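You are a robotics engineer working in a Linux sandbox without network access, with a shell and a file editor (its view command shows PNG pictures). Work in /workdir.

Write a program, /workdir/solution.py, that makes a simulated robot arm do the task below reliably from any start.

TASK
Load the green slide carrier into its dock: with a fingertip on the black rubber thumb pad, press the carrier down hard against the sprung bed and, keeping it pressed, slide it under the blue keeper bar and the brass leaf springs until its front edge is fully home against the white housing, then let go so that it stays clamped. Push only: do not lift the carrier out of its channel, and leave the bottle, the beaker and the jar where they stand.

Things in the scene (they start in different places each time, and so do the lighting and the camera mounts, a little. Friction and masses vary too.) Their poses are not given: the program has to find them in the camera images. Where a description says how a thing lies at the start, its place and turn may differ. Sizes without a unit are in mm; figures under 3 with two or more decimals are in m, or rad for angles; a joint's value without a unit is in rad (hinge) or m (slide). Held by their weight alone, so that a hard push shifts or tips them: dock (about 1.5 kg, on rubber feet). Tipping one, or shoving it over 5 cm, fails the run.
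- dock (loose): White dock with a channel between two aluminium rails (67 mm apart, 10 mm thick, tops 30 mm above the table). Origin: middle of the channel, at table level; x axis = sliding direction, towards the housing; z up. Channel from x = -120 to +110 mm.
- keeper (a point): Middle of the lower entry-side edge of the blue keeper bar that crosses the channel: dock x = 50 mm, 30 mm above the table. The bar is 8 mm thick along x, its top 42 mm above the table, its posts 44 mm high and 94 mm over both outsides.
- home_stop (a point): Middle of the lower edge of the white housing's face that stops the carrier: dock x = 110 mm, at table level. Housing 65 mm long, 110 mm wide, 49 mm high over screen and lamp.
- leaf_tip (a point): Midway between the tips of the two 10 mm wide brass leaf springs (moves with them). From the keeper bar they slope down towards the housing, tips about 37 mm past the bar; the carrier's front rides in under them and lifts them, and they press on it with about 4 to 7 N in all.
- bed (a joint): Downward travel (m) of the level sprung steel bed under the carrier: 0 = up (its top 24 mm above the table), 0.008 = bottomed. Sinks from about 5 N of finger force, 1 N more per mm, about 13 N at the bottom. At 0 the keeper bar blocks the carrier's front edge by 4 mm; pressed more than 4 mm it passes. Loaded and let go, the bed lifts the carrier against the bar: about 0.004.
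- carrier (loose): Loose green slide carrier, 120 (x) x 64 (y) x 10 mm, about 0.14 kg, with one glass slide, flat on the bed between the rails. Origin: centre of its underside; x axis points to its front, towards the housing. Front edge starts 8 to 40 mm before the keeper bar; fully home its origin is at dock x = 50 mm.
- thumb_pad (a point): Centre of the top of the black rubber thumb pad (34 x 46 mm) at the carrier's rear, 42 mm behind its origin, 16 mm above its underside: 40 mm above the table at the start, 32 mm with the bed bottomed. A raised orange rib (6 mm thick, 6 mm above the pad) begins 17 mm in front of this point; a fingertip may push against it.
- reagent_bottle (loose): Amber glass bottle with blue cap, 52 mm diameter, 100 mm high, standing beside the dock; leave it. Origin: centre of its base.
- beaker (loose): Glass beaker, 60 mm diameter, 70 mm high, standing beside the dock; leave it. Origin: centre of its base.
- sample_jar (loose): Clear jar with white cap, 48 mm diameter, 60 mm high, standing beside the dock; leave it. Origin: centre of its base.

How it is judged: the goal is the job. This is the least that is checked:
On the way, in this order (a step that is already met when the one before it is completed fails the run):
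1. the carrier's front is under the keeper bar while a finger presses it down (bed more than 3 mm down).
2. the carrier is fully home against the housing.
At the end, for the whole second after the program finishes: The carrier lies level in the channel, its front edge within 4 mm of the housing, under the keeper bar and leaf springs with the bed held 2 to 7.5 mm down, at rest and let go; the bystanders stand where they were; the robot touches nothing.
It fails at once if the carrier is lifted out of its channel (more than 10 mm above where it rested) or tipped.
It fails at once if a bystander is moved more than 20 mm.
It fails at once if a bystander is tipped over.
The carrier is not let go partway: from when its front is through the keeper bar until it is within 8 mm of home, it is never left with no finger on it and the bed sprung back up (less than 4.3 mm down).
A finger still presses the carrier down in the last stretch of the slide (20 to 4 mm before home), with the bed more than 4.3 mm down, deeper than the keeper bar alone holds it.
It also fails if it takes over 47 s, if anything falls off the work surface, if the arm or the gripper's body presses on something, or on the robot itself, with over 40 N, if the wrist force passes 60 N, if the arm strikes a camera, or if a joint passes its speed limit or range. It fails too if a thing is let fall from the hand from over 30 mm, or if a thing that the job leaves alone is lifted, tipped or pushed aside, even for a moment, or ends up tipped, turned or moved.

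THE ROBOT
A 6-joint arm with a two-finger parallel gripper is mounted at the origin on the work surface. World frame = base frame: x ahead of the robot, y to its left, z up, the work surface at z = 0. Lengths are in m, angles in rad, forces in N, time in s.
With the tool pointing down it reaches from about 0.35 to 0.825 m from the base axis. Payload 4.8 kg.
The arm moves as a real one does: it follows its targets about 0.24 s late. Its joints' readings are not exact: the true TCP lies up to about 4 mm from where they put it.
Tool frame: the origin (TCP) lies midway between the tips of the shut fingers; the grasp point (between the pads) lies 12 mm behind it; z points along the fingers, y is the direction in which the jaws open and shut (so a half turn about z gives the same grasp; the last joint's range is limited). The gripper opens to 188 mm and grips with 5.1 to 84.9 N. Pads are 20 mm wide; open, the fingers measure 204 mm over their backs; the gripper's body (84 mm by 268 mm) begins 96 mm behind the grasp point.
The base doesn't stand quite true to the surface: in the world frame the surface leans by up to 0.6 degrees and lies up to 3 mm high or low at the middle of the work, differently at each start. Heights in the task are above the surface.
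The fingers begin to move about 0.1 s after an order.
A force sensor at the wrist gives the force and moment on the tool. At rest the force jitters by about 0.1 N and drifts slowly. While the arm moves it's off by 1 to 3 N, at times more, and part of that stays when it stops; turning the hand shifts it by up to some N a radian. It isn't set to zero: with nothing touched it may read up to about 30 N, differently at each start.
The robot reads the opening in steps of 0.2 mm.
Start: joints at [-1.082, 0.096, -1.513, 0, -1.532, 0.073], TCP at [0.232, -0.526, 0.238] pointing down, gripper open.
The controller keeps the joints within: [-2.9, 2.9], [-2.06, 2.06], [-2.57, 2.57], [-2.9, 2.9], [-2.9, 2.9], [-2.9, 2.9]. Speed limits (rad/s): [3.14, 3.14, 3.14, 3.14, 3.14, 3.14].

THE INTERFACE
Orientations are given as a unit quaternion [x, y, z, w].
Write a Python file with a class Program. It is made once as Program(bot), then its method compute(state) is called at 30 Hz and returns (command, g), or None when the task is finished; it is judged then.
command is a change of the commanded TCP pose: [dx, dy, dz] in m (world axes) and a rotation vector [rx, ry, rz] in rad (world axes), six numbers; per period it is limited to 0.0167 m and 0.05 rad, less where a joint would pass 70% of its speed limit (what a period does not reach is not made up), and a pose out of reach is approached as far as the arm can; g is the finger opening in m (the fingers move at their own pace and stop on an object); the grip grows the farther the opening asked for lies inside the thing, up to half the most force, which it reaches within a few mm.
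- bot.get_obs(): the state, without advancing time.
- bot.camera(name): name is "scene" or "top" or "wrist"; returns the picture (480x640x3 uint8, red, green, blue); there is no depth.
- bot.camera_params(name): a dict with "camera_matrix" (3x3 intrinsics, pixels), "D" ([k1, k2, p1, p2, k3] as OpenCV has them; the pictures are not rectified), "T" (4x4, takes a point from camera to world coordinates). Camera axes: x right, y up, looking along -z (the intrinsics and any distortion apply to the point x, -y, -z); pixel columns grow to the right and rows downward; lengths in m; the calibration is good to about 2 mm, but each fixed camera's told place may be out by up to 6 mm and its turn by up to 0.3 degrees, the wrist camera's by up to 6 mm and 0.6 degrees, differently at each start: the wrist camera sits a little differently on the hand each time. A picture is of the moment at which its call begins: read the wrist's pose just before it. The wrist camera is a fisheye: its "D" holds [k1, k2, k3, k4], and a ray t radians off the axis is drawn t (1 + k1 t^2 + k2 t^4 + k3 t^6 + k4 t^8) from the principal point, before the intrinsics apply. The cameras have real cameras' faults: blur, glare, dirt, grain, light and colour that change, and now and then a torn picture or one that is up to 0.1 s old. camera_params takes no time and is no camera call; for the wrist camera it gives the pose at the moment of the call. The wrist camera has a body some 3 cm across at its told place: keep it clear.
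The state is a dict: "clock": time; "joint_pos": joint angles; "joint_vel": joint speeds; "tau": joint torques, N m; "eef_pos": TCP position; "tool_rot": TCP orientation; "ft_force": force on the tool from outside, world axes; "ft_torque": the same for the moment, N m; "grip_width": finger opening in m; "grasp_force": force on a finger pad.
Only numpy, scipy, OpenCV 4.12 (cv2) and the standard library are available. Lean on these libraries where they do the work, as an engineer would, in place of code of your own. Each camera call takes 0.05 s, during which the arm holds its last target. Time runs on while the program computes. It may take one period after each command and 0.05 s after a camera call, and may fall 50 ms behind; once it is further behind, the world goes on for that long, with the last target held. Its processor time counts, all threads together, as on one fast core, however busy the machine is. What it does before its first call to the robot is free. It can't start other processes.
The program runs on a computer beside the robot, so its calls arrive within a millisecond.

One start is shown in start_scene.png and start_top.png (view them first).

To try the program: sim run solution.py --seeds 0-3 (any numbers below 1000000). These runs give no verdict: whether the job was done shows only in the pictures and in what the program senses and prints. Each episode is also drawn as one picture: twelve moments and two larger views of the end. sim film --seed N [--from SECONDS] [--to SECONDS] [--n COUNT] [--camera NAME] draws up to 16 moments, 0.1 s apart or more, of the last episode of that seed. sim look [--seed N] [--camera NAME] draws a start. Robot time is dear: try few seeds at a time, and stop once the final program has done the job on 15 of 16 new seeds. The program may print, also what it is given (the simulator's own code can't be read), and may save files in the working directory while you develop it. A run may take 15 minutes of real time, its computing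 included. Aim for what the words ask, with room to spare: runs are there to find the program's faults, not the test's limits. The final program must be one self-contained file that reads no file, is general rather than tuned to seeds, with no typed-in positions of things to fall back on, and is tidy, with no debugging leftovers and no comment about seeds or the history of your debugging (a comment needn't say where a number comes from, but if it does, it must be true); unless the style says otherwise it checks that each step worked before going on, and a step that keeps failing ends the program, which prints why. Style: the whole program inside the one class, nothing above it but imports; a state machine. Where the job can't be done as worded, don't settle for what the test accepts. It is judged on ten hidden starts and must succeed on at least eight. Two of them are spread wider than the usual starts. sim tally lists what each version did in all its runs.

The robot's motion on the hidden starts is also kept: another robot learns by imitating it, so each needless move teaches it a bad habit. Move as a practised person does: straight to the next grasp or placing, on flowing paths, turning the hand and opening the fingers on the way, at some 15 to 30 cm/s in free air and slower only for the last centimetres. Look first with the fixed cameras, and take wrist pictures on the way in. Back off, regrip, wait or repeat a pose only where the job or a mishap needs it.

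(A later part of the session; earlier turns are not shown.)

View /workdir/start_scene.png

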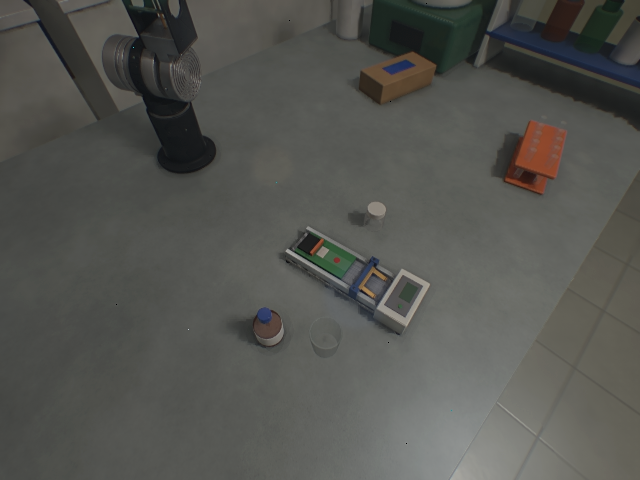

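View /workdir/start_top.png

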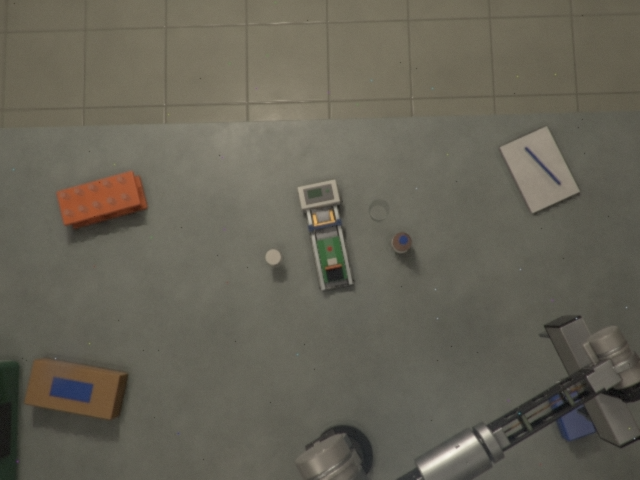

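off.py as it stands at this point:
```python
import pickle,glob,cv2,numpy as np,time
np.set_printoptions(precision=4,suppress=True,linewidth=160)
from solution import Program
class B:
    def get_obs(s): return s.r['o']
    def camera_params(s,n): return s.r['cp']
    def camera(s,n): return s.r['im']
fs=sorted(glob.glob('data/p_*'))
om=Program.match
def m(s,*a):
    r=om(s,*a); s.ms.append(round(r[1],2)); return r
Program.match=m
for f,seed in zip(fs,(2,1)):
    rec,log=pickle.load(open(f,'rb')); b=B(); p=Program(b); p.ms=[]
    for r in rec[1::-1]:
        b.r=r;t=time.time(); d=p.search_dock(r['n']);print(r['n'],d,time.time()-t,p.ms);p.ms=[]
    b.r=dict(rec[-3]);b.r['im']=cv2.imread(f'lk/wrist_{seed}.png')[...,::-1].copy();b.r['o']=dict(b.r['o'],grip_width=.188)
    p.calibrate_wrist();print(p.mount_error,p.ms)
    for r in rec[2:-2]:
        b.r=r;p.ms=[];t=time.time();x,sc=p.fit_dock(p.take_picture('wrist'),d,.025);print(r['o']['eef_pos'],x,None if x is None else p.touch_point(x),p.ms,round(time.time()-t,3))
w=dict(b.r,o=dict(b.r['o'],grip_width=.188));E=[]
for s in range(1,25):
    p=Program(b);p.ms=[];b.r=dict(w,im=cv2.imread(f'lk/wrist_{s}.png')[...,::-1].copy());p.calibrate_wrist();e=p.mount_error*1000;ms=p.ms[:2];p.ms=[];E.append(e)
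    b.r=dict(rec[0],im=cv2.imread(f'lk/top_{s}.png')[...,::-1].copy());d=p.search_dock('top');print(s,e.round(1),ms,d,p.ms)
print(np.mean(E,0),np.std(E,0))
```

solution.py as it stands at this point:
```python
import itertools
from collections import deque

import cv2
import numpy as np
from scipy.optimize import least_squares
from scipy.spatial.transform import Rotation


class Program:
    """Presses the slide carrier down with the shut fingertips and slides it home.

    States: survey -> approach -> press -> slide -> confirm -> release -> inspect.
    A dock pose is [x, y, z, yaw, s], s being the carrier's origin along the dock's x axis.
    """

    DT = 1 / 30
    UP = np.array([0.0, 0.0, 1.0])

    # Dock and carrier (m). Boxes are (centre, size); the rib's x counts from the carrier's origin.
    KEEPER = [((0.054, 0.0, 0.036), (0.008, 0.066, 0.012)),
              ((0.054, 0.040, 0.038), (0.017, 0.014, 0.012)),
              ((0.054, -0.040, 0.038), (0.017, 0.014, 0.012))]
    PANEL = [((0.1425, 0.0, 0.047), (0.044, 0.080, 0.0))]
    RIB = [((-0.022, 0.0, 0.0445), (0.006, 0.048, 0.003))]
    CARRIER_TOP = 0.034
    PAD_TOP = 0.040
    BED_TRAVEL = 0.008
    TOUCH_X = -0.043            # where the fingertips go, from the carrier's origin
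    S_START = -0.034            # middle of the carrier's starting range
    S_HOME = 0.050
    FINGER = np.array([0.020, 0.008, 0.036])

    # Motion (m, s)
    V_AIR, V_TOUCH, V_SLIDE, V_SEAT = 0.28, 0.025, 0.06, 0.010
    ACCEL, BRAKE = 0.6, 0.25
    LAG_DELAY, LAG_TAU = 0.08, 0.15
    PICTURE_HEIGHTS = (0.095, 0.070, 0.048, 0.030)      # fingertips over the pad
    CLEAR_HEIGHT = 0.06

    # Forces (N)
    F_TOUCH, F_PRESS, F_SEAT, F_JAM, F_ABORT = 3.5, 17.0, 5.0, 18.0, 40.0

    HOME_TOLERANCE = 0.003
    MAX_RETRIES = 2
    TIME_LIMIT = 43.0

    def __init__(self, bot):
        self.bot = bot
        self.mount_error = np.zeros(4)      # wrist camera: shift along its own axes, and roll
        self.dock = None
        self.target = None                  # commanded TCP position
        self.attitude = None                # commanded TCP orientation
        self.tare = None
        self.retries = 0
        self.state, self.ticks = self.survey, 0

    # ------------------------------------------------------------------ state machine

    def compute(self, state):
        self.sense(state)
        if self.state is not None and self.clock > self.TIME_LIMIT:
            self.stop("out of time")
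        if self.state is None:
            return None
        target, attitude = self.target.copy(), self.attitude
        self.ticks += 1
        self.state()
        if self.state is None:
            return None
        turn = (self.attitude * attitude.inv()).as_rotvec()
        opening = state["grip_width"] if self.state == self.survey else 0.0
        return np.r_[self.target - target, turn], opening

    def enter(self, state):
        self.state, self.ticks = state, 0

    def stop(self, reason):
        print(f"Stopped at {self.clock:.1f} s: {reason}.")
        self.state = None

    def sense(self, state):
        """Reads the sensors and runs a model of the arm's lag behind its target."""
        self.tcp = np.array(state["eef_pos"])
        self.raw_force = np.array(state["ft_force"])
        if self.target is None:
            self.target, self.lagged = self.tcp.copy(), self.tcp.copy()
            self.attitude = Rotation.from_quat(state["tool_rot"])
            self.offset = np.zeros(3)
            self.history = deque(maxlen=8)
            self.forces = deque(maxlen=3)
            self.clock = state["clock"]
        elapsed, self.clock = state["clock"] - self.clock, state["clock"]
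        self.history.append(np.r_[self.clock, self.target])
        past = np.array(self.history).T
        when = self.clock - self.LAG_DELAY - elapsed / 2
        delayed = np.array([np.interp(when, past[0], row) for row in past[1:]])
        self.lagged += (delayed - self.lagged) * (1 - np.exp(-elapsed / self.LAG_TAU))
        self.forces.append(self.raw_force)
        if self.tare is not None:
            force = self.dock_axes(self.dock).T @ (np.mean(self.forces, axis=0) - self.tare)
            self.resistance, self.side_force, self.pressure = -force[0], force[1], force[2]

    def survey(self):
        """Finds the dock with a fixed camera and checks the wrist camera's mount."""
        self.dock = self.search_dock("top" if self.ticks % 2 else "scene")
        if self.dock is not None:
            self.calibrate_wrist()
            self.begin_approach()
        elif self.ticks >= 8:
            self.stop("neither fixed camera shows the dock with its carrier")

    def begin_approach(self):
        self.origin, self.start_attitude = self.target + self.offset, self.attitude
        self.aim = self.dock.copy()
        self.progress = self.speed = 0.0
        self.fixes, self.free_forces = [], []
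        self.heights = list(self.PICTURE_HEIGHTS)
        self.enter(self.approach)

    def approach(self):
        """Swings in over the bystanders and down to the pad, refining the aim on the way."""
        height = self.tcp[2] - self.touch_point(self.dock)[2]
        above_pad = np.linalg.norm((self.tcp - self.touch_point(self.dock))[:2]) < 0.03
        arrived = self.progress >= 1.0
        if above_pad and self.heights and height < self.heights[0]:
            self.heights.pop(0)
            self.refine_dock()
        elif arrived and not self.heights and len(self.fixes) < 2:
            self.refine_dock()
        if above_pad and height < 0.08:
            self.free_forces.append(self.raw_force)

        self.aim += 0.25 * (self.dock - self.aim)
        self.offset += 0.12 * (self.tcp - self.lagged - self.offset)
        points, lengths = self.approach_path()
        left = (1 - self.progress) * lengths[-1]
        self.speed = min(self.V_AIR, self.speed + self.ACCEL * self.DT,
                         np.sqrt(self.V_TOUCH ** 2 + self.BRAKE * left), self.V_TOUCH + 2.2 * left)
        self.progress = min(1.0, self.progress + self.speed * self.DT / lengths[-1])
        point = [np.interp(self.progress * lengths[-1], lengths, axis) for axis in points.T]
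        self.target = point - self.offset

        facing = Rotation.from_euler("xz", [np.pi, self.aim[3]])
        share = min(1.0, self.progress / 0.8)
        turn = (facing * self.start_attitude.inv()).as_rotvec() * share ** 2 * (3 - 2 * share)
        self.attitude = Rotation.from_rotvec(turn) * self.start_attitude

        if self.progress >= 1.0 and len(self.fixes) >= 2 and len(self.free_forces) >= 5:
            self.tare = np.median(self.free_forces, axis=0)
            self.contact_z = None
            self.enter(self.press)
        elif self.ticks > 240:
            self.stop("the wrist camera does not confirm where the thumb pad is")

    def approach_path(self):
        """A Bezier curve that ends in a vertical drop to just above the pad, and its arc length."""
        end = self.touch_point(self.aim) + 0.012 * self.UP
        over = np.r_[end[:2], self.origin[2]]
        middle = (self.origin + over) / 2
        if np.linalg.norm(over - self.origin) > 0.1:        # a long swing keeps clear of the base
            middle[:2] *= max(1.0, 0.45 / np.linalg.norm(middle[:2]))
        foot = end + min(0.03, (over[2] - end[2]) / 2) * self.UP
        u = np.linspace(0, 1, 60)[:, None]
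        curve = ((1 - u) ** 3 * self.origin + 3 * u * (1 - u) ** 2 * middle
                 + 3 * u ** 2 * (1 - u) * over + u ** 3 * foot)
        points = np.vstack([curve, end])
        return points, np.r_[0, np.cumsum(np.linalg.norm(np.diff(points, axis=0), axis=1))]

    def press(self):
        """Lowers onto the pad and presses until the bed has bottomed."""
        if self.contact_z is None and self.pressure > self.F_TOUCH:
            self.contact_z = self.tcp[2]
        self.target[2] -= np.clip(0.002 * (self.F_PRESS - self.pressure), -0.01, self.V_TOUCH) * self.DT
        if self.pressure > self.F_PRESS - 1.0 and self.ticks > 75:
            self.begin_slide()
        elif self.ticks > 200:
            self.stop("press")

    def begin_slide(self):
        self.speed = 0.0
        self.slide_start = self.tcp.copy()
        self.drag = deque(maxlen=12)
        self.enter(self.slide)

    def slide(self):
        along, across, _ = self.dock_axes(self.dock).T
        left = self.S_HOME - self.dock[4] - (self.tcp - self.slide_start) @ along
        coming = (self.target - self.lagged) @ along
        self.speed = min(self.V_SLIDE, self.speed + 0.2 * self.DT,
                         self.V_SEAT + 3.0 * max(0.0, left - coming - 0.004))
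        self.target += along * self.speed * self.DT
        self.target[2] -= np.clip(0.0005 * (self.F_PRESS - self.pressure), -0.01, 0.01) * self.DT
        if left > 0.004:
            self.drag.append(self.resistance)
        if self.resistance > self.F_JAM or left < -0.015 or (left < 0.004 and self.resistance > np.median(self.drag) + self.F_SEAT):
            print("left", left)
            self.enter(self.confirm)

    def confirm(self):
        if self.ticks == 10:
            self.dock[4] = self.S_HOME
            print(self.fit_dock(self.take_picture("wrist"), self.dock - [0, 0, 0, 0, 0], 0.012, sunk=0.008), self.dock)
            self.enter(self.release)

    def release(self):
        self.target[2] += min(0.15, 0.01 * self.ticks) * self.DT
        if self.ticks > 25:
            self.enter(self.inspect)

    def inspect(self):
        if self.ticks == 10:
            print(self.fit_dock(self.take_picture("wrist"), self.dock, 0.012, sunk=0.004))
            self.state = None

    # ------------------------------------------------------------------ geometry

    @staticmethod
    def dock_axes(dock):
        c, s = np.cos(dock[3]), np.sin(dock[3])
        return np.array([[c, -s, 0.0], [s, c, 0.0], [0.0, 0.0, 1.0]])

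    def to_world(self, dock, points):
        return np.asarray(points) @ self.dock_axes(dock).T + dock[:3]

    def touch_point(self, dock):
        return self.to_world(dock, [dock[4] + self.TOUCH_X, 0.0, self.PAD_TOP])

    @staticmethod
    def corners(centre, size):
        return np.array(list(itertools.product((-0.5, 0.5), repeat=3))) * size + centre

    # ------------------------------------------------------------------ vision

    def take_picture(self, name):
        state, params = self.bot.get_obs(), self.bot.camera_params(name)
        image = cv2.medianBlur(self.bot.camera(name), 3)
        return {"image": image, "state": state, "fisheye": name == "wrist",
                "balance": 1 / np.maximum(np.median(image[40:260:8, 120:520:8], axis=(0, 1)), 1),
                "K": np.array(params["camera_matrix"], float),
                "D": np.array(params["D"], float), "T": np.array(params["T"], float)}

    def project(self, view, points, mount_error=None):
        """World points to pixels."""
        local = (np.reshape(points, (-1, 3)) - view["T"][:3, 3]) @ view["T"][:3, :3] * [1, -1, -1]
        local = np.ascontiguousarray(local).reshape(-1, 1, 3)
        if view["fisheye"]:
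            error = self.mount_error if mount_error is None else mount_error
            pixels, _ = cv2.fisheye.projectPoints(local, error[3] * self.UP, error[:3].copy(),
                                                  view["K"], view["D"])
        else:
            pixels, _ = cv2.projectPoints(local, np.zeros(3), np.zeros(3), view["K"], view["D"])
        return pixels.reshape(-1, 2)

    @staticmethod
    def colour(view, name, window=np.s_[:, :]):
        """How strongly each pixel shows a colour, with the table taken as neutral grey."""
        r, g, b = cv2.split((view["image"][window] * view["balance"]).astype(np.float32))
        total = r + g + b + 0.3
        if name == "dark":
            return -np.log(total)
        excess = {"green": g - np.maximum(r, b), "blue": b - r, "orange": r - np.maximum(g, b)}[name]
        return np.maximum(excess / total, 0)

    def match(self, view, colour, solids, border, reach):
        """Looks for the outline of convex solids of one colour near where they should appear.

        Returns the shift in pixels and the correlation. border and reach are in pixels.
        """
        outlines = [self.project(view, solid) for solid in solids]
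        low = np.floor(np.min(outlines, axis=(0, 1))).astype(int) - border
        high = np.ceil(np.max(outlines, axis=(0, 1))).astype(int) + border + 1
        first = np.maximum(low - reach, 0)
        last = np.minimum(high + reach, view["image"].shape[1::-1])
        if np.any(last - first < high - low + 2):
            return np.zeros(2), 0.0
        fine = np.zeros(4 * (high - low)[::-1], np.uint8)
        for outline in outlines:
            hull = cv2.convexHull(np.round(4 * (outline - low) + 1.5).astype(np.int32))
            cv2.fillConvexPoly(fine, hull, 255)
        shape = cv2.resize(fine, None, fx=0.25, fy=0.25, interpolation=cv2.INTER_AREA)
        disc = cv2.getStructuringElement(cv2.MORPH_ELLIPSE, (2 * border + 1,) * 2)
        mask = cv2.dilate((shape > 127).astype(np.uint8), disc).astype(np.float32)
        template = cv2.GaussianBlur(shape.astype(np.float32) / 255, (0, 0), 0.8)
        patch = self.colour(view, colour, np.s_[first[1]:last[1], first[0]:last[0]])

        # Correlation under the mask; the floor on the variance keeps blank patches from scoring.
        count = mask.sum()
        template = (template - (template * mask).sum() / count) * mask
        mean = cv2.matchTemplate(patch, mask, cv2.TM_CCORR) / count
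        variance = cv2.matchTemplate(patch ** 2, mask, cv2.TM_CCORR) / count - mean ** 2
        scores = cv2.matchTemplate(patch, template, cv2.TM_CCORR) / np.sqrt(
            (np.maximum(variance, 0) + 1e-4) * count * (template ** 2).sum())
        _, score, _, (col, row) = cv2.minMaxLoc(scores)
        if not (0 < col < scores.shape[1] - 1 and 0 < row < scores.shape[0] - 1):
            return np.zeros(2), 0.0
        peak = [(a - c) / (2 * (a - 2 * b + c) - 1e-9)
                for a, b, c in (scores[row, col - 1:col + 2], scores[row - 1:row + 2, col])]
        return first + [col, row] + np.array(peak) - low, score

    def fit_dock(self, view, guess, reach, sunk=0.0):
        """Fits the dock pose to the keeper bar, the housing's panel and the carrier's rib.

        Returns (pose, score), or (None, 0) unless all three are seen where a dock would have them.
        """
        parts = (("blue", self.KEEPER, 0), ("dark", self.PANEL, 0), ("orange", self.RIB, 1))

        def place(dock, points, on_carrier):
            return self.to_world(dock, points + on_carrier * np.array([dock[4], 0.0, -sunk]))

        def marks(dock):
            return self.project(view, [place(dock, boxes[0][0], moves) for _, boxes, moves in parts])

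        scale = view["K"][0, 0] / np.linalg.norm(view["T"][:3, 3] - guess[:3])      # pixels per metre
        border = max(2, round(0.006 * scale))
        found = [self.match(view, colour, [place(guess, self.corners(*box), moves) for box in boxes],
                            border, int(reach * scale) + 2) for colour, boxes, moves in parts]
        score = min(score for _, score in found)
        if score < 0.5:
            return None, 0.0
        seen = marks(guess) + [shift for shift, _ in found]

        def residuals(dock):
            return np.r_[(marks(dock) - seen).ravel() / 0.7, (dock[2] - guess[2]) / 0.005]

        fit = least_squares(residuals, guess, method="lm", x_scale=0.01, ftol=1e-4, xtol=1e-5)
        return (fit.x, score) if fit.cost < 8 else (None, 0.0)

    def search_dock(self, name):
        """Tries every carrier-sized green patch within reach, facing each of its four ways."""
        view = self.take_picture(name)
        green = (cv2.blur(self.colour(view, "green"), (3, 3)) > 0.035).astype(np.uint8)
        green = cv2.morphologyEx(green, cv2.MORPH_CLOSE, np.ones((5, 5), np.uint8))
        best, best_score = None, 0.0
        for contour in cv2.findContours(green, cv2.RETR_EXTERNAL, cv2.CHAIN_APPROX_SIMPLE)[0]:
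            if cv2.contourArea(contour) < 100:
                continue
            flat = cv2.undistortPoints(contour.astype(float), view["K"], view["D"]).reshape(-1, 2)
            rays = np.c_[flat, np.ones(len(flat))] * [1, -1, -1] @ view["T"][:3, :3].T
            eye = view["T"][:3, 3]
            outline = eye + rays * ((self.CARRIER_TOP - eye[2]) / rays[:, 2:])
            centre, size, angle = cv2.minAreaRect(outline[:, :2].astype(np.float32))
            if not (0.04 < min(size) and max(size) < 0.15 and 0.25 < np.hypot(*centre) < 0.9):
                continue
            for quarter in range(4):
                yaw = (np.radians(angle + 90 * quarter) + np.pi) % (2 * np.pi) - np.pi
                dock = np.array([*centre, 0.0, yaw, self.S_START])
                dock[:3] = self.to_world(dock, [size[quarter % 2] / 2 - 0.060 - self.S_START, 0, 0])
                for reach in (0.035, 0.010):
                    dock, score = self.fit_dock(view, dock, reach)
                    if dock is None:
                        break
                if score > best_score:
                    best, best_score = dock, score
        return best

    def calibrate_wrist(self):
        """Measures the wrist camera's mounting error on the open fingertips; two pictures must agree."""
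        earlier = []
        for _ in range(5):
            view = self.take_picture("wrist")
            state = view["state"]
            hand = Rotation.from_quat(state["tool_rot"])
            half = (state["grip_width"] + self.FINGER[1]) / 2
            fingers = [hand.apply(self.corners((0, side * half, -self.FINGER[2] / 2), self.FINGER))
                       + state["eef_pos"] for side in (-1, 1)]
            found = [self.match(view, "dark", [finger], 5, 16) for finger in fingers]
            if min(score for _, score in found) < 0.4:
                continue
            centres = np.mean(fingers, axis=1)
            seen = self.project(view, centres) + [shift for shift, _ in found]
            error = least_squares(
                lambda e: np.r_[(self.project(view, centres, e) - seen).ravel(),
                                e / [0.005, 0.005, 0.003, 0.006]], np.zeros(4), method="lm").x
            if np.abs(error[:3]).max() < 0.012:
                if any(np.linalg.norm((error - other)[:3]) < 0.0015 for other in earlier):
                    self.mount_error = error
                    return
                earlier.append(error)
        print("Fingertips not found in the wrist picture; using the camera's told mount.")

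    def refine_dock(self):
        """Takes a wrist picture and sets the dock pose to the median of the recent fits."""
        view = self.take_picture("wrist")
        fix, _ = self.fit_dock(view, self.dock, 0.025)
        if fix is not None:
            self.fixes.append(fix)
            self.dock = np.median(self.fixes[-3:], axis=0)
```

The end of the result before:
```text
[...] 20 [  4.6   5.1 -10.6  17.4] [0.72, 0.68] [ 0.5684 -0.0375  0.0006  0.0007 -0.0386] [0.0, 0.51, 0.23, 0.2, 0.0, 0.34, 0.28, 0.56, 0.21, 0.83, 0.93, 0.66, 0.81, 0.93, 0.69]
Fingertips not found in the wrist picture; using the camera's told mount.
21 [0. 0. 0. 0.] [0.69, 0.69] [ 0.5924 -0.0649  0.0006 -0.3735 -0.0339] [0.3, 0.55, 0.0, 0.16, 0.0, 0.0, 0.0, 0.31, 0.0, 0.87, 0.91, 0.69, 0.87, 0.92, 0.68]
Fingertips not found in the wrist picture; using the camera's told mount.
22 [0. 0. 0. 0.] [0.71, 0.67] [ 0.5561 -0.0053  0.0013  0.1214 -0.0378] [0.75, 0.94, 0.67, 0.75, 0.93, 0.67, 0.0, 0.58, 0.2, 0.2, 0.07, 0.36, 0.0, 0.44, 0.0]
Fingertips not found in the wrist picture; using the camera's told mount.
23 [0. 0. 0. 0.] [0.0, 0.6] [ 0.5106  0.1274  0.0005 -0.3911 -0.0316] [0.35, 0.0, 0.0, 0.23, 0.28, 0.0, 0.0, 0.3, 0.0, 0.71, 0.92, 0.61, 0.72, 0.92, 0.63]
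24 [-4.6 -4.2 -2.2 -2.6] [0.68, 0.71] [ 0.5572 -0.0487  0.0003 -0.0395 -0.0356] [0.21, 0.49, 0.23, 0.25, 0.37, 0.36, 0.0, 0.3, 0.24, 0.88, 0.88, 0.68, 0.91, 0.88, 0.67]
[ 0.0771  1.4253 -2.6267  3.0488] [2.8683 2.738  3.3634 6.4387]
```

```bash
cd /workdir; python3 - <<'E'
s=open('solution.py').read()
s=s.replace('''    def match(self, view, colour, solids, border, reach):
        """Looks for the outline of convex solids of one colour near where they should appear.

        Returns the shift in pixels and the correlation. border and reach are in pixels.
''','''    def match(self, view, colour, solids, border, reach, whole=None):
        """Looks for the outline of convex solids of one colour near where they should appear.

        Returns the shift in pixels and the correlation. border and reach are in pixels.
        whole is given when the solids are just the end of something longer.
''')
a=s.index("        fine = np.zeros(4");b=s.index("        patch = self.colour(view, colour")
s=s[:a]+'''
        def paint(parts):
            fine = np.zeros(4 * (high - low)[::-1], np.uint8)
            for part in parts:
                pixels = np.round(4 * (self.project(view, part) - low) + 1.5).astype(np.int32)
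                cv2.fillConvexPoly(fine, cv2.convexHull(pixels), 1)
            return cv2.resize(fine.astype(np.float32), None, fx=0.25, fy=0.25,
                              interpolation=cv2.INTER_AREA)

        disc = cv2.getStructuringElement(cv2.MORPH_ELLIPSE, (2 * border + 1,) * 2)
        mask = cv2.dilate(np.round(paint(solids)), disc)
        template = cv2.GaussianBlur(paint(whole or solids), (0, 0), 0.8)
'''+s[b:]
a=s.index("            fingers = [hand.apply");b=s.index("            if min(score for _, score in found) < 0.4")
s=s[:a]+'''            tips, fingers = ([hand.apply(self.corners((0, side * half, -length / 2), (*self.FINGER, length)))
                              + state["eef_pos"] for side in (-1, 1)] for length in (0.020, 0.070))
            found = [self.match(view, "dark", [tip], 5, 16, [finger]) for tip, finger in zip(tips, fingers)]
'''+s[b:]
s=s.replace("< 0.4:","< 0.6:").replace("np.mean(fingers, axis=1)","np.mean(tips, axis=1)").replace("np.array([0.020, 0.008, 0.036])","(0.020, 0.008)     # a fingertip's width and thickness")
s=s.replace("(0.095, 0.070, 0.048, 0.030)","(0.115, 0.085, 0.055)").replace("[:2]) < 0.03","[:2]) < 0.06")
open('solution.py','w').write(s)
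E
python3 off.py | cut -c1-110
cat > mk.py <<'E'
s=open('solution.py').read()
s+='''

import pickle, time
_P = Program
class Program(_P):
    def __init__(s, bot):
        super().__init__(bot); s.log=[]; s.views=[]
        np.set_printoptions(precision=4,suppress=True,linewidth=160)
    def take_picture(s,n):
        v=super().take_picture(n); s.views.append(v); return v
    def enter(s,st):
        super().enter(st); print(round(s.clock,2),st.__name__,s.dock,s.tcp)
    def refine_dock(s):
        n=len(s.fixes); super().refine_dock(); print('  fix',round(s.clock,2),s.fixes[-1] if len(s.fixes)>n else None)
    def compute(s,st):
        r=super().compute(st)
        s.log.append(dict(st=st,name=s.state.__name__ if s.state else 'end',target=s.target.copy(),off=s.offset.copy(),dock=None if s.dock is None else s.dock.copy(),tare=s.tare))
        if r is None:
            n='data/r_%d.pkl'%int(time.time()*1000); print(n,'mount',s.mount_error); pickle.dump((s.log,s.views),open(n,'wb'))
        return r
'''
open('dbg.py','w').write(s)
E
cat > pl.py <<'E'
import pickle,sys,glob,numpy as np
np.set_printoptions(precision=1,suppress=True,linewidth=160,floatmode='fixed')
f=sys.argv[1] if len(sys.argv)>1 else sorted(glob.glob('data/r_*'))[-1]
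step=int(sys.argv[2]) if len(sys.argv)>2 else 3
log,v=pickle.load(open(f,'rb'))
L=[l for l in log if l['name']=='press'][0];d=L['dock'];tare=L['tare'];c,s=np.cos(d[3]),np.sin(d[3]);A=np.array([[c,-s,0],[s,c,0],[0,0,1]])
for l in log[::step]:
    e=(l['st']['eef_pos']-d[:3])@A*1000
    if e[2]<110: print('%.2f'%l['st']['clock'],l['name'],'tcp',e,'cmd',(l['target']+L['off']-d[:3])@A*1000,'F',(l['st']['ft_force']-tare)@A)
E
python3 mk.py; sim run dbg.py --seeds 2; python3 pl.py
```

```text
scene [ 0.4721 -0.1495  0.0034 -0.3668 -0.028 ] 0.03200984001159668 [0.0, 0.47, 0.0, 0.16, 0.21, 0.67, 0.43, 0
top [ 0.4792 -0.1491  0.0007 -0.3779 -0.0335] 0.022772789001464844 [0.0, 0.48, 0.0, 0.2, 0.19, 0.0, 0.0, 0.43,
[ 0.0012  0.0045 -0.      0.0011] [0.95, 0.95, 0.95, 0.95]
[ 0.3313 -0.3057  0.1935] [ 0.4713 -0.1556  0.0012 -0.3544 -0.0306] [ 0.4023 -0.1301  0.0412] [0.74, 0.93, 0.5
[ 0.3667 -0.2247  0.1766] [ 0.472  -0.1538  0.0015 -0.3597 -0.0305] [ 0.4033 -0.1279  0.0415] [0.84, 0.94, 0.8
[ 0.3933 -0.1627  0.1643] [ 0.4723 -0.1525  0.0019 -0.3639 -0.0303] [ 0.4038 -0.1264  0.0419] [0.87, 0.93, 0.8
[ 0.4074 -0.1303  0.1573] [ 0.4722 -0.1523  0.0019 -0.3629 -0.0303] [ 0.4037 -0.1263  0.0419] [0.86, 0.93, 0.8
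[ 0.4116 -0.1206  0.1539] [ 0.4726 -0.1515  0.0019 -0.37   -0.0303] [ 0.4042 -0.125   0.0419] [0.87, 0.93, 0.8
[ 0.4118 -0.1203  0.1426] [ 0.4727 -0.1517  0.0013 -0.3707 -0.0306] [ 0.4041 -0.125   0.0413] [0.88, 0.94, 0.9
[ 0.4119 -0.1205  0.1199] [ 0.4725 -0.1517  0.0016 -0.3692 -0.0303] [ 0.4041 -0.1253  0.0416] [0.87, 0.94, 0.8
[ 0.4117 -0.1204  0.0859] [ 0.4728 -0.1515  0.0014 -0.3707 -0.0304] [ 0.4044 -0.1249  0.0414] [0.87, 0.94, 0.9
[ 0.4117 -0.1204  0.0689] [ 0.4729 -0.1516  0.0017 -0.3693 -0.0302] [ 0.4046 -0.1251  0.0417] [0.87, 0.93, 0.9
scene [ 0.5127  0.2346 -0.0004  0.4097 -0.0407] 0.017118453979492188 [0.77, 0.92, 0.85, 0.79, 0.93, 0.85, 0.49
top [ 0.5048  0.2497  0.0002  0.405  -0.0423] 0.019524812698364258 [0.93, 0.92, 0.68, 0.93, 0.93, 0.66, 0.0, 0
[-0.004   0.0036 -0.002  -0.0018] [0.93, 0.93, 0.93, 0.93]
[ 0.3437 -0.1244  0.1955] [ 0.5115  0.2411 -0.0008  0.4206 -0.0427] [0.4333 0.2061 0.0392] [0.91, 0.86, 0.88] 
[0.3747 0.021  0.1776] [ 0.5109  0.2416  0.0003  0.4162 -0.0421] [0.4331 0.2072 0.0403] [0.91, 0.91, 0.85] 0.0
[0.4035 0.133  0.1658] [ 0.5114  0.2418  0.0007  0.4112 -0.0416] [0.4338 0.2079 0.0407] [0.94, 0.91, 0.83] 0.0
[0.4208 0.1946 0.1591] [ 0.5111  0.2411  0.0012  0.4094 -0.0412] [0.4338 0.2075 0.0412] [0.92, 0.9, 0.86] 0.00
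[0.4276 0.2133 0.1567] [ 0.5111  0.2409  0.0006  0.4058 -0.0411] [0.4339 0.2077 0.0406] [0.92, 0.91, 0.86] 0.0
[0.4292 0.2148 0.1473] [ 0.5111  0.2408  0.0002  0.4051 -0.0413] [0.4337 0.2076 0.0402] [0.93, 0.92, 0.88] 0.0
[0.428  0.2141 0.1231] [ 0.5111  0.2407  0.0004  0.4075 -0.0411] [0.4339 0.2074 0.0404] [0.91, 0.92, 0.82] 0.0
[0.4277 0.214  0.0888] [ 0.5113  0.2412  0.0002  0.4051 -0.0413] [0.4338 0.2079 0.0402] [0.89, 0.9, 0.86] 0.00
[0.4278 0.2138 0.0718] None None [0.9, 0.0, 0.91] 0.005
1 [-4.   3.6 -2.  -1.8] [0.93, 0.93] [ 0.5048  0.2497  0.0002  0.405  -0.0423] [0.93, 0.92, 0.68, 0.93, 0.93, 
2 [ 1.2  4.5 -0.1  0.9] [0.95, 0.95] [ 0.4649 -0.1314  0.0004 -0.4053 -0.0328] [0.0, 0.47, 0.0, 0.2, 0.18, 0.0
3 [-0.4  1.  -4.  -2.6] [0.93, 0.94] [ 0.51   -0.1291  0.0005  0.023  -0.0495] [0.88, 0.92, 0.66, 0.88, 0.92, 
4 [ 0.1 -1.1  1.  -0.7] [0.98, 0.9] [ 0.6211 -0.0016  0.0002 -0.4143 -0.0324] [0.26, 0.15, 0.0, 0.12, 0.44, 0.
5 [ 1.3 -3.7 -0.9  1.6] [0.91, 0.94] [ 0.5071  0.1012  0.0007 -0.1987 -0.0509] [0.33, 0.0, 0.0, 0.21, 0.23, 0.
6 [ 1.3  2.1 -5.1 -1.6] [0.98, 0.96] [ 0.5088 -0.0261  0.0008 -0.1464 -0.0224] [0.28, 0.25, 0.22, 0.15, 0.42, 
7 [-1.4  2.  -2.5 -2.3] [0.95, 0.91] [ 0.608   0.09    0.001  -0.2761 -0.0432] [0.2, 0.61, 0.0, 0.15, 0.27, 0.
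8 [-1.5  3.  -1.7  5.3] [0.91, 0.93] [ 0.522   0.0427  0.0008  0.214  -0.0256] [0.86, 0.88, 0.6, 0.84, 0.89, 0
9 [ 2.3  1.  -2.4 -0.4] [0.95, 0.95] [ 0.5239 -0.0789  0.0002  0.2545 -0.0288] [0.82, 0.91, 0.66, 0.86, 0.91, 
10 [-3.9  3.7  0.7 -0.5] [0.93, 0.91] [ 0.6104  0.048   0.0004 -0.3683 -0.0372] [0.0, 0.0, 0.0, 0.14, 0.0, 0.0
11 [2.6 5.2 0.5 2.5] [0.93, 0.88] [ 0.5588 -0.0079 -0.     -0.4427 -0.0448] [0.32, 0.29, 0.0, 0.2, 0.0, 0.0, 0
12 [-1.3  1.4 -4.4  4.5] [0.87, 0.81] [ 0.5426  0.0741  0.0005 -0.3034 -0.0426] [0.26, 0.33, 0.0, 0.13, 0.22, 
13 [ 3.2  1.4 -3.6  1.4] [0.94, 0.97] [ 0.5873  0.0029  0.0003 -0.2218 -0.0506] [0.26, 0.19, 0.0, 0.25, 0.31, 
14 [ 0.8  3.4 -2.  -2.4] [0.9, 0.98] [ 0.5217 -0.1045  0.0013  0.2857 -0.0315] [0.81, 0.9, 0.69, 0.79, 0.9, 0.
15 [-5.9  1.7 -4.7 -1.8] [0.9, 0.96] [ 0.6161  0.1928  0.0007 -0.4478 -0.0339] [0.0, 0.0, 0.35, 0.23, 0.0, 0.0
16 [-0.9  5.1 -3.   1.6] [0.94, 0.87] [ 0.5539  0.0414  0.0003 -0.1384 -0.0322] [0.29, 0.31, 0.0, 0.0, 0.0, 0.
17 [-0.9 -1.2 -5.3  4.5] [0.95, 0.93] [ 0.596  -0.0178  0.0009 -0.1602 -0.0473] [0.24, 0.0, 0.0, 0.22, 0.33, 0
18 [ 0.3  4.4 -3.7  0.7] [0.98, 0.95] [ 0.5112  0.03    0.0007 -0.4299 -0.0217] [0.29, 0.35, 0.36, 0.18, 0.0, 
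19 [-3.4  2.2 -1.2  3.7] [0.92, 0.88] [ 0.5847  0.1311  0.0006 -0.4161 -0.0422] [0.0, 0.0, 0.37, 0.15, 0.24, 0
20 [ 0.1  2.  -3.9 -0.1] [0.9, 0.91] [ 0.5685 -0.0377  0.0006  0.0022 -0.0385] [0.0, 0.51, 0.2, 0.18, 0.0, 0.3
21 [ 0.4 -0.7 -3.2 -1.5] [0.92, 0.9] [ 0.5925 -0.065   0.0006 -0.374  -0.0339] [0.3, 0.55, 0.0, 0.16, 0.0, 0.0
22 [ 0.7  1.9  0.2 -4.2] [0.92, 0.93] [ 0.556  -0.0053  0.0013  0.1222 -0.0379] [0.75, 0.94, 0.66, 0.74, 0.92,
23 [ 0.7  3.9 -5.1 -0.5] [0.89, 0.95] [ 0.5106  0.1275  0.0005 -0.3916 -0.0316] [0.36, 0.0, 0.0, 0.23, 0.27, 0
24 [-5.  -4.5 -2.  -3.7] [0.91, 0.95] [ 0.5572 -0.049   0.0003 -0.0372 -0.0356] [0.0, 0.46, 0.19, 0.23, 0.28, 
[-0.5728  1.7536 -2.4329  0.1062] [2.3438 2.4846 1.9081 2.5546]
seed 2: ran (12.47 s)
  peaks (forces smoothed over 0.04 s; joint_speed as a share of its limit): {'wrist_N': 36.37, 'joint_speed': 0.19}
  printed:
    0.0 approach [ 0.4792 -0.1491  0.0007 -0.3779 -0.0335] [ 0.2335 -0.5239  0.2346]
      fix 2.38 [ 0.4725 -0.1522  0.0015 -0.3654 -0.0304]
      fix 2.6 [ 0.4724 -0.1522  0.0016 -0.3658 -0.0302]
      fix 2.92 [ 0.4726 -0.1519  0.0016 -0.3679 -0.0303]
    3.43 press [ 0.4725 -0.1522  0.0016 -0.3658 -0.0303] [ 0.4037 -0.1266  0.0619]
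    6.87 slide [ 0.4725 -0.1522  0.0016 -0.3658 -0.0303] [ 0.4039 -0.1261  0.0325]
    left -0.0006877617419081272
    9.53 confirm [ 0.4725 -0.1522  0.0016 -0.3658 -0.0303] [ 0.4799 -0.1541  0.0327]
    (array([ 0.4729, -0.1508,  0.0043, -0.3762,  0.0519]), 0.7882291674613953) [ 0.4725 -0.1522  0.0016 -0.3658  0.05  ]
    9.87 release [ 0.4725 -0.1522  0.0016 -0.3658  0.05  ] [ 0.48   -0.1541  0.0327]
    10.78 inspect [ 0.4725 -0.1522  0.0016 -0.3658  0.05  ] [ 0.4892 -0.1586  0.0883]
    (array([ 0.4728, -0.1511,  0.004 , -0.3756,  0.0509]), 0.8329792022705078)
    data/r_1799213609831.pkl mount [0.0012 0.0046 0.     0.001 ]
seed 2 drawn, picture: /workdir/pics/film_4_2.png
1 run
2.75 approach tcp [-72.8  -3.5 107.7] cmd [-73.3  -1.4  84.1] F [-0.3  0.8 -0.7]
2.85 approach tcp [-72.9  -2.6  98.9] cmd [-73.4  -1.1  75.4] F [-0.7  0.2 -0.1]
3.00 approach tcp [-73.3  -1.8  85.5] cmd [-73.4  -0.8  68.5] F [ 0.4 -0.2  0.2]
3.10 approach tcp [-73.4  -1.5  78.5] cmd [-73.3  -0.5  62.9] F [-0.0  0.4 -0.3]
3.20 approach tcp [-73.3  -1.3  72.4] cmd [-73.3  -0.3  58.4] F [-0.2 -0.4  0.3]
3.30 approach tcp [-73.3  -1.0  66.7] cmd [-73.3  -0.1  54.9] F [ 0.4 -0.4  0.2]
3.40 approach tcp [-73.4  -0.7  61.8] cmd [-73.3  -0.0  52.0] F [ 0.1 -0.0  0.1]
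3.50 press tcp [-73.4  -0.5  57.7] cmd [-73.3   0.0  50.3] F [ 0.0 -0.1  0.3]
3.60 press tcp [-73.3  -0.3  54.6] cmd [-73.3   0.0  47.8] F [-0.0 -0.1  0.6]
3.70 press tcp [-73.3  -0.2  51.9] cmd [-73.3   0.0  45.3] F [ 0.0 -0.3  0.4]
3.80 press tcp [-73.3  -0.2  49.4] cmd [-73.3   0.0  42.8] F [-0.1  0.3  0.8]
3.90 press tcp [-73.3  -0.2  46.8] cmd [-73.3   0.0  40.3] F [-0.2  0.0  0.5]
4.00 press tcp [-73.3  -0.2  44.3] cmd [-73.3   0.0  37.8] F [0.1 0.5 0.3]
4.10 press tcp [-73.3  -0.2  41.8] cmd [-73.3   0.0  35.3] F [ 0.3 -0.3  0.1]
4.20 press tcp [-73.3  -0.2  39.3] cmd [-73.3   0.0  32.8] F [-0.4 -0.0  1.7]
4.30 press tcp [-73.4  -0.2  38.0] cmd [-73.3   0.0  30.5] F [0.0 0.5 6.8]
4.40 press tcp [-73.4  -0.2  36.0] cmd [-73.3   0.0  28.6] F [-0.3  0.7  8.7]
4.50 press tcp [-73.4  -0.1  34.1] cmd [-73.3   0.0  27.1] F [-0.8  1.4 11.0]
4.60 press tcp [-73.4  -0.1  32.5] cmd [-73.3   0.0  26.0] F [-0.3  1.0 12.5]
4.70 press tcp [-73.4  -0.1  31.1] cmd [-73.3   0.0  25.2] F [-0.3  0.7 13.9]
4.80 press tcp [-73.3  -0.1  30.8] cmd [-73.3   0.0  25.2] F [-3.0  1.3 22.4]
4.90 press tcp [-73.3  -0.1  30.7] cmd [-73.3   0.0  26.2] F [-4.6  1.3 26.6]
5.00 press tcp [-73.3  -0.1  30.7] cmd [-73.3   0.0  27.2] F [-4.7  1.4 27.4]
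5.10 press tcp [-73.3  -0.1  30.7] cmd [-73.3   0.0  28.2] F [-4.5  1.2 27.4]
5.20 press tcp [-73.3  -0.1  30.7] cmd [-73.3   0.0  29.2] F [-4.8  1.5 27.2]
5.30 press tcp [-73.3  -0.2  30.7] cmd [-73.3   0.0  30.2] F [-4.7  1.3 27.3]
5.40 press tcp [-73.3  -0.1  30.7] cmd [-73.3   0.0  31.2] F [-3.2  1.3 26.2]
5.50 press tcp [-73.4  -0.1  30.8] cmd [-73.3   0.0  32.2] F [-1.4  1.4 24.5]
5.60 press tcp [-73.4  -0.2  30.9] cmd [-73.3   0.0  33.2] F [-0.1  1.5 20.2]
5.70 press tcp [-73.4  -0.1  30.9] cmd [-73.3   0.0  33.6] F [ 0.1  1.0 16.9]
5.80 press tcp [-73.4  -0.1  31.0] cmd [-73.3   0.0  33.4] F [ 0.2  0.6 13.8]
5.90 press tcp [-73.4  -0.1  31.2] cmd [-73.3   0.0  32.7] F [-0.1  0.7 13.5]
6.00 press tcp [-73.4  -0.1  31.2] cmd [-73.3   0.0  32.0] F [ 0.1  0.8 13.3]
6.10 press tcp [-73.4  -0.1  31.2] cmd [-73.3   0.0  31.3] F [ 0.0  0.8 13.5]
6.20 press tcp [-73.4  -0.1  31.2] cmd [-73.3   0.0  30.6] F [ 0.2  0.9 13.4]
6.30 press tcp [-73.3  -0.1  31.2] cmd [-73.3   0.0  29.9] F [ 0.1  0.7 13.3]
6.40 press tcp [-73.4  -0.1  31.2] cmd [-73.3   0.0  29.2] F [-0.5  0.4 13.5]
6.50 press tcp [-73.4  -0.1  31.2] cmd [-73.3   0.0  28.5] F [-0.3  0.4 13.1]
6.60 press tcp [-73.4  -0.1  31.2] cmd [-73.3   0.0  27.7] F [-0.5  0.3 13.3]
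6.70 press tcp [-73.3  -0.1  31.2] cmd [-73.3   0.0  27.0] F [-0.1  0.6 13.5]
6.80 press tcp [-73.4  -0.1  31.0] cmd [-73.3   0.0  26.4] F [-0.3  0.8 14.7]
6.90 slide tcp [-73.3  -0.1  30.9] cmd [-73.0   0.0  26.2] F [-2.0  0.9 19.1]
7.00 slide tcp [-73.3  -0.1  30.8] cmd [-71.0   0.0  26.4] F [-3.0  1.1 22.4]
7.10 slide tcp [-73.3  -0.2  30.7] cmd [-67.0   0.0  26.7] F [-4.6  1.3 29.4]
7.20 slide tcp [-73.1  -0.2  30.5] cmd [-61.3   0.0  27.5] F [-10.7   1.1  37.7]
7.30 slide tcp [-70.4  -0.5  30.6] cmd [-55.3   0.0  28.4] F [-8.1 -0.2 34.0]
7.40 slide tcp [-66.5  -0.6  30.7] cmd [-49.3   0.0  29.3] F [-7.9 -0.4 31.0]
7.50 slide tcp [-61.9  -0.4  30.8] cmd [-43.3   0.0  29.9] F [-6.9 -0.4 27.9]
7.60 slide tcp [-56.8  -0.0  30.9] cmd [-37.3   0.0  30.4] F [-6.0 -0.7 25.5]
7.70 slide tcp [-51.6   0.6  30.9] cmd [-31.3   0.0  30.8] F [-5.8  0.0 22.2]
7.80 slide tcp [-46.1   0.6  31.0] cmd [-25.3   0.0  31.0] F [-5.5 -0.3 20.5]
7.90 slide tcp [-40.6   0.6  31.1] cmd [-19.3   0.0  31.2] F [-5.4 -1.1 18.5]
8.00 slide tcp [-34.7   0.7  31.1] cmd [-13.3   0.0  31.2] F [-4.3 -0.2 18.0]
8.10 slide tcp [-28.8   0.7  31.2] cmd [-7.3  0.0 31.3] F [-3.8 -0.3 18.0]
8.20 slide tcp [-22.8   0.7  31.2] cmd [-2.0  0.0 31.3] F [-4.0 -0.3 16.7]
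8.30 slide tcp [-17.0   0.8  31.2] cmd [ 1.8  0.0 31.3] F [-4.2  0.2 16.3]
8.40 slide tcp [-12.1   0.8  31.2] cmd [ 4.7  0.0 31.3] F [-6.7  0.1 19.0]
8.50 slide tcp [-8.3  0.8 31.2] cmd [ 6.9  0.0 31.5] F [-10.8  -0.4  22.2]
8.60 slide tcp [-4.2  0.8 31.2] cmd [ 8.4  0.0 31.6] F [-6.3 -0.3 18.0]
8.70 slide tcp [-1.3  0.8 31.2] cmd [ 9.4  0.0 31.6] F [-6.0 -0.4 17.7]
8.80 slide tcp [ 0.8  0.8 31.2] cmd [10.4  0.0 31.6] F [-6.0 -0.5 17.6]
8.90 slide tcp [ 2.4  0.8 31.2] cmd [11.4  0.0 31.7] F [-5.9  0.0 17.2]
9.00 slide tcp [ 3.7  0.9 31.3] cmd [12.4  0.0 31.7] F [-6.3 -0.2 17.1]
9.10 slide tcp [ 4.8  0.9 31.2] cmd [13.4  0.0 31.7] F [-6.2 -0.2 17.0]
9.20 slide tcp [ 5.9  0.9 31.3] cmd [14.4  0.0 31.7] F [-6.1 -0.2 16.6]
9.30 slide tcp [ 7.0  0.9 31.3] cmd [15.4  0.0 31.7] F [-5.9 -0.5 16.8]
9.40 slide tcp [ 7.6  0.9 31.2] cmd [16.4  0.0 31.7] F [-9.3 -0.1 19.9]
9.50 slide tcp [ 7.6  0.9 31.2] cmd [17.4  0.0 31.9] F [-11.2   0.2  21.7]
9.60 confirm tcp [ 7.6  0.9 31.2] cmd [17.8  0.0 31.9] F [-13.3   0.1  23.5]
9.70 confirm tcp [ 7.7  0.9 31.2] cmd [17.8  0.0 31.9] F [-15.1   0.6  24.9]
9.80 confirm tcp [ 7.7  0.9 31.1] cmd [17.8  0.0 31.9] F [-15.8   0.6  25.6]
9.95 release tcp [ 7.7  0.9 31.1] cmd [17.8  0.0 32.3] F [-16.7   0.9  25.7]
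10.05 release tcp [ 7.7  0.9 31.2] cmd [17.8  0.0 35.3] F [-16.5   0.5  25.7]
10.15 release tcp [ 7.7  0.9 31.2] cmd [17.8  0.0 41.3] F [-15.2   0.6  22.2]
10.25 release tcp [ 7.7  0.9 31.3] cmd [17.8  0.0 50.3] F [-10.9   0.2  12.9]
10.35 release tcp [ 8.0  0.9 32.8] cmd [17.8  0.0 62.3] F [-5.6  0.5  3.8]
10.45 release tcp [11.7  1.0 39.7] cmd [17.8  0.0 76.9] F [-0.4  0.1 -1.2]
10.55 release tcp [16.3  0.9 52.2] cmd [17.8  0.0 91.9] F [ 0.6  0.8 -0.5]
10.65 release tcp [17.2  0.3 66.6] cmd [ 17.8   0.0 106.9] F [ 0.6  0.6 -0.8]
10.75 release tcp [17.8  0.1 81.7] cmd [ 17.8   0.0 121.9] F [ 0.3  0.6 -0.2]
10.85 inspect tcp [18.0 -0.0 96.9] cmd [ 17.8   0.0 126.9] F [-0.1 -0.6  0.4]
```

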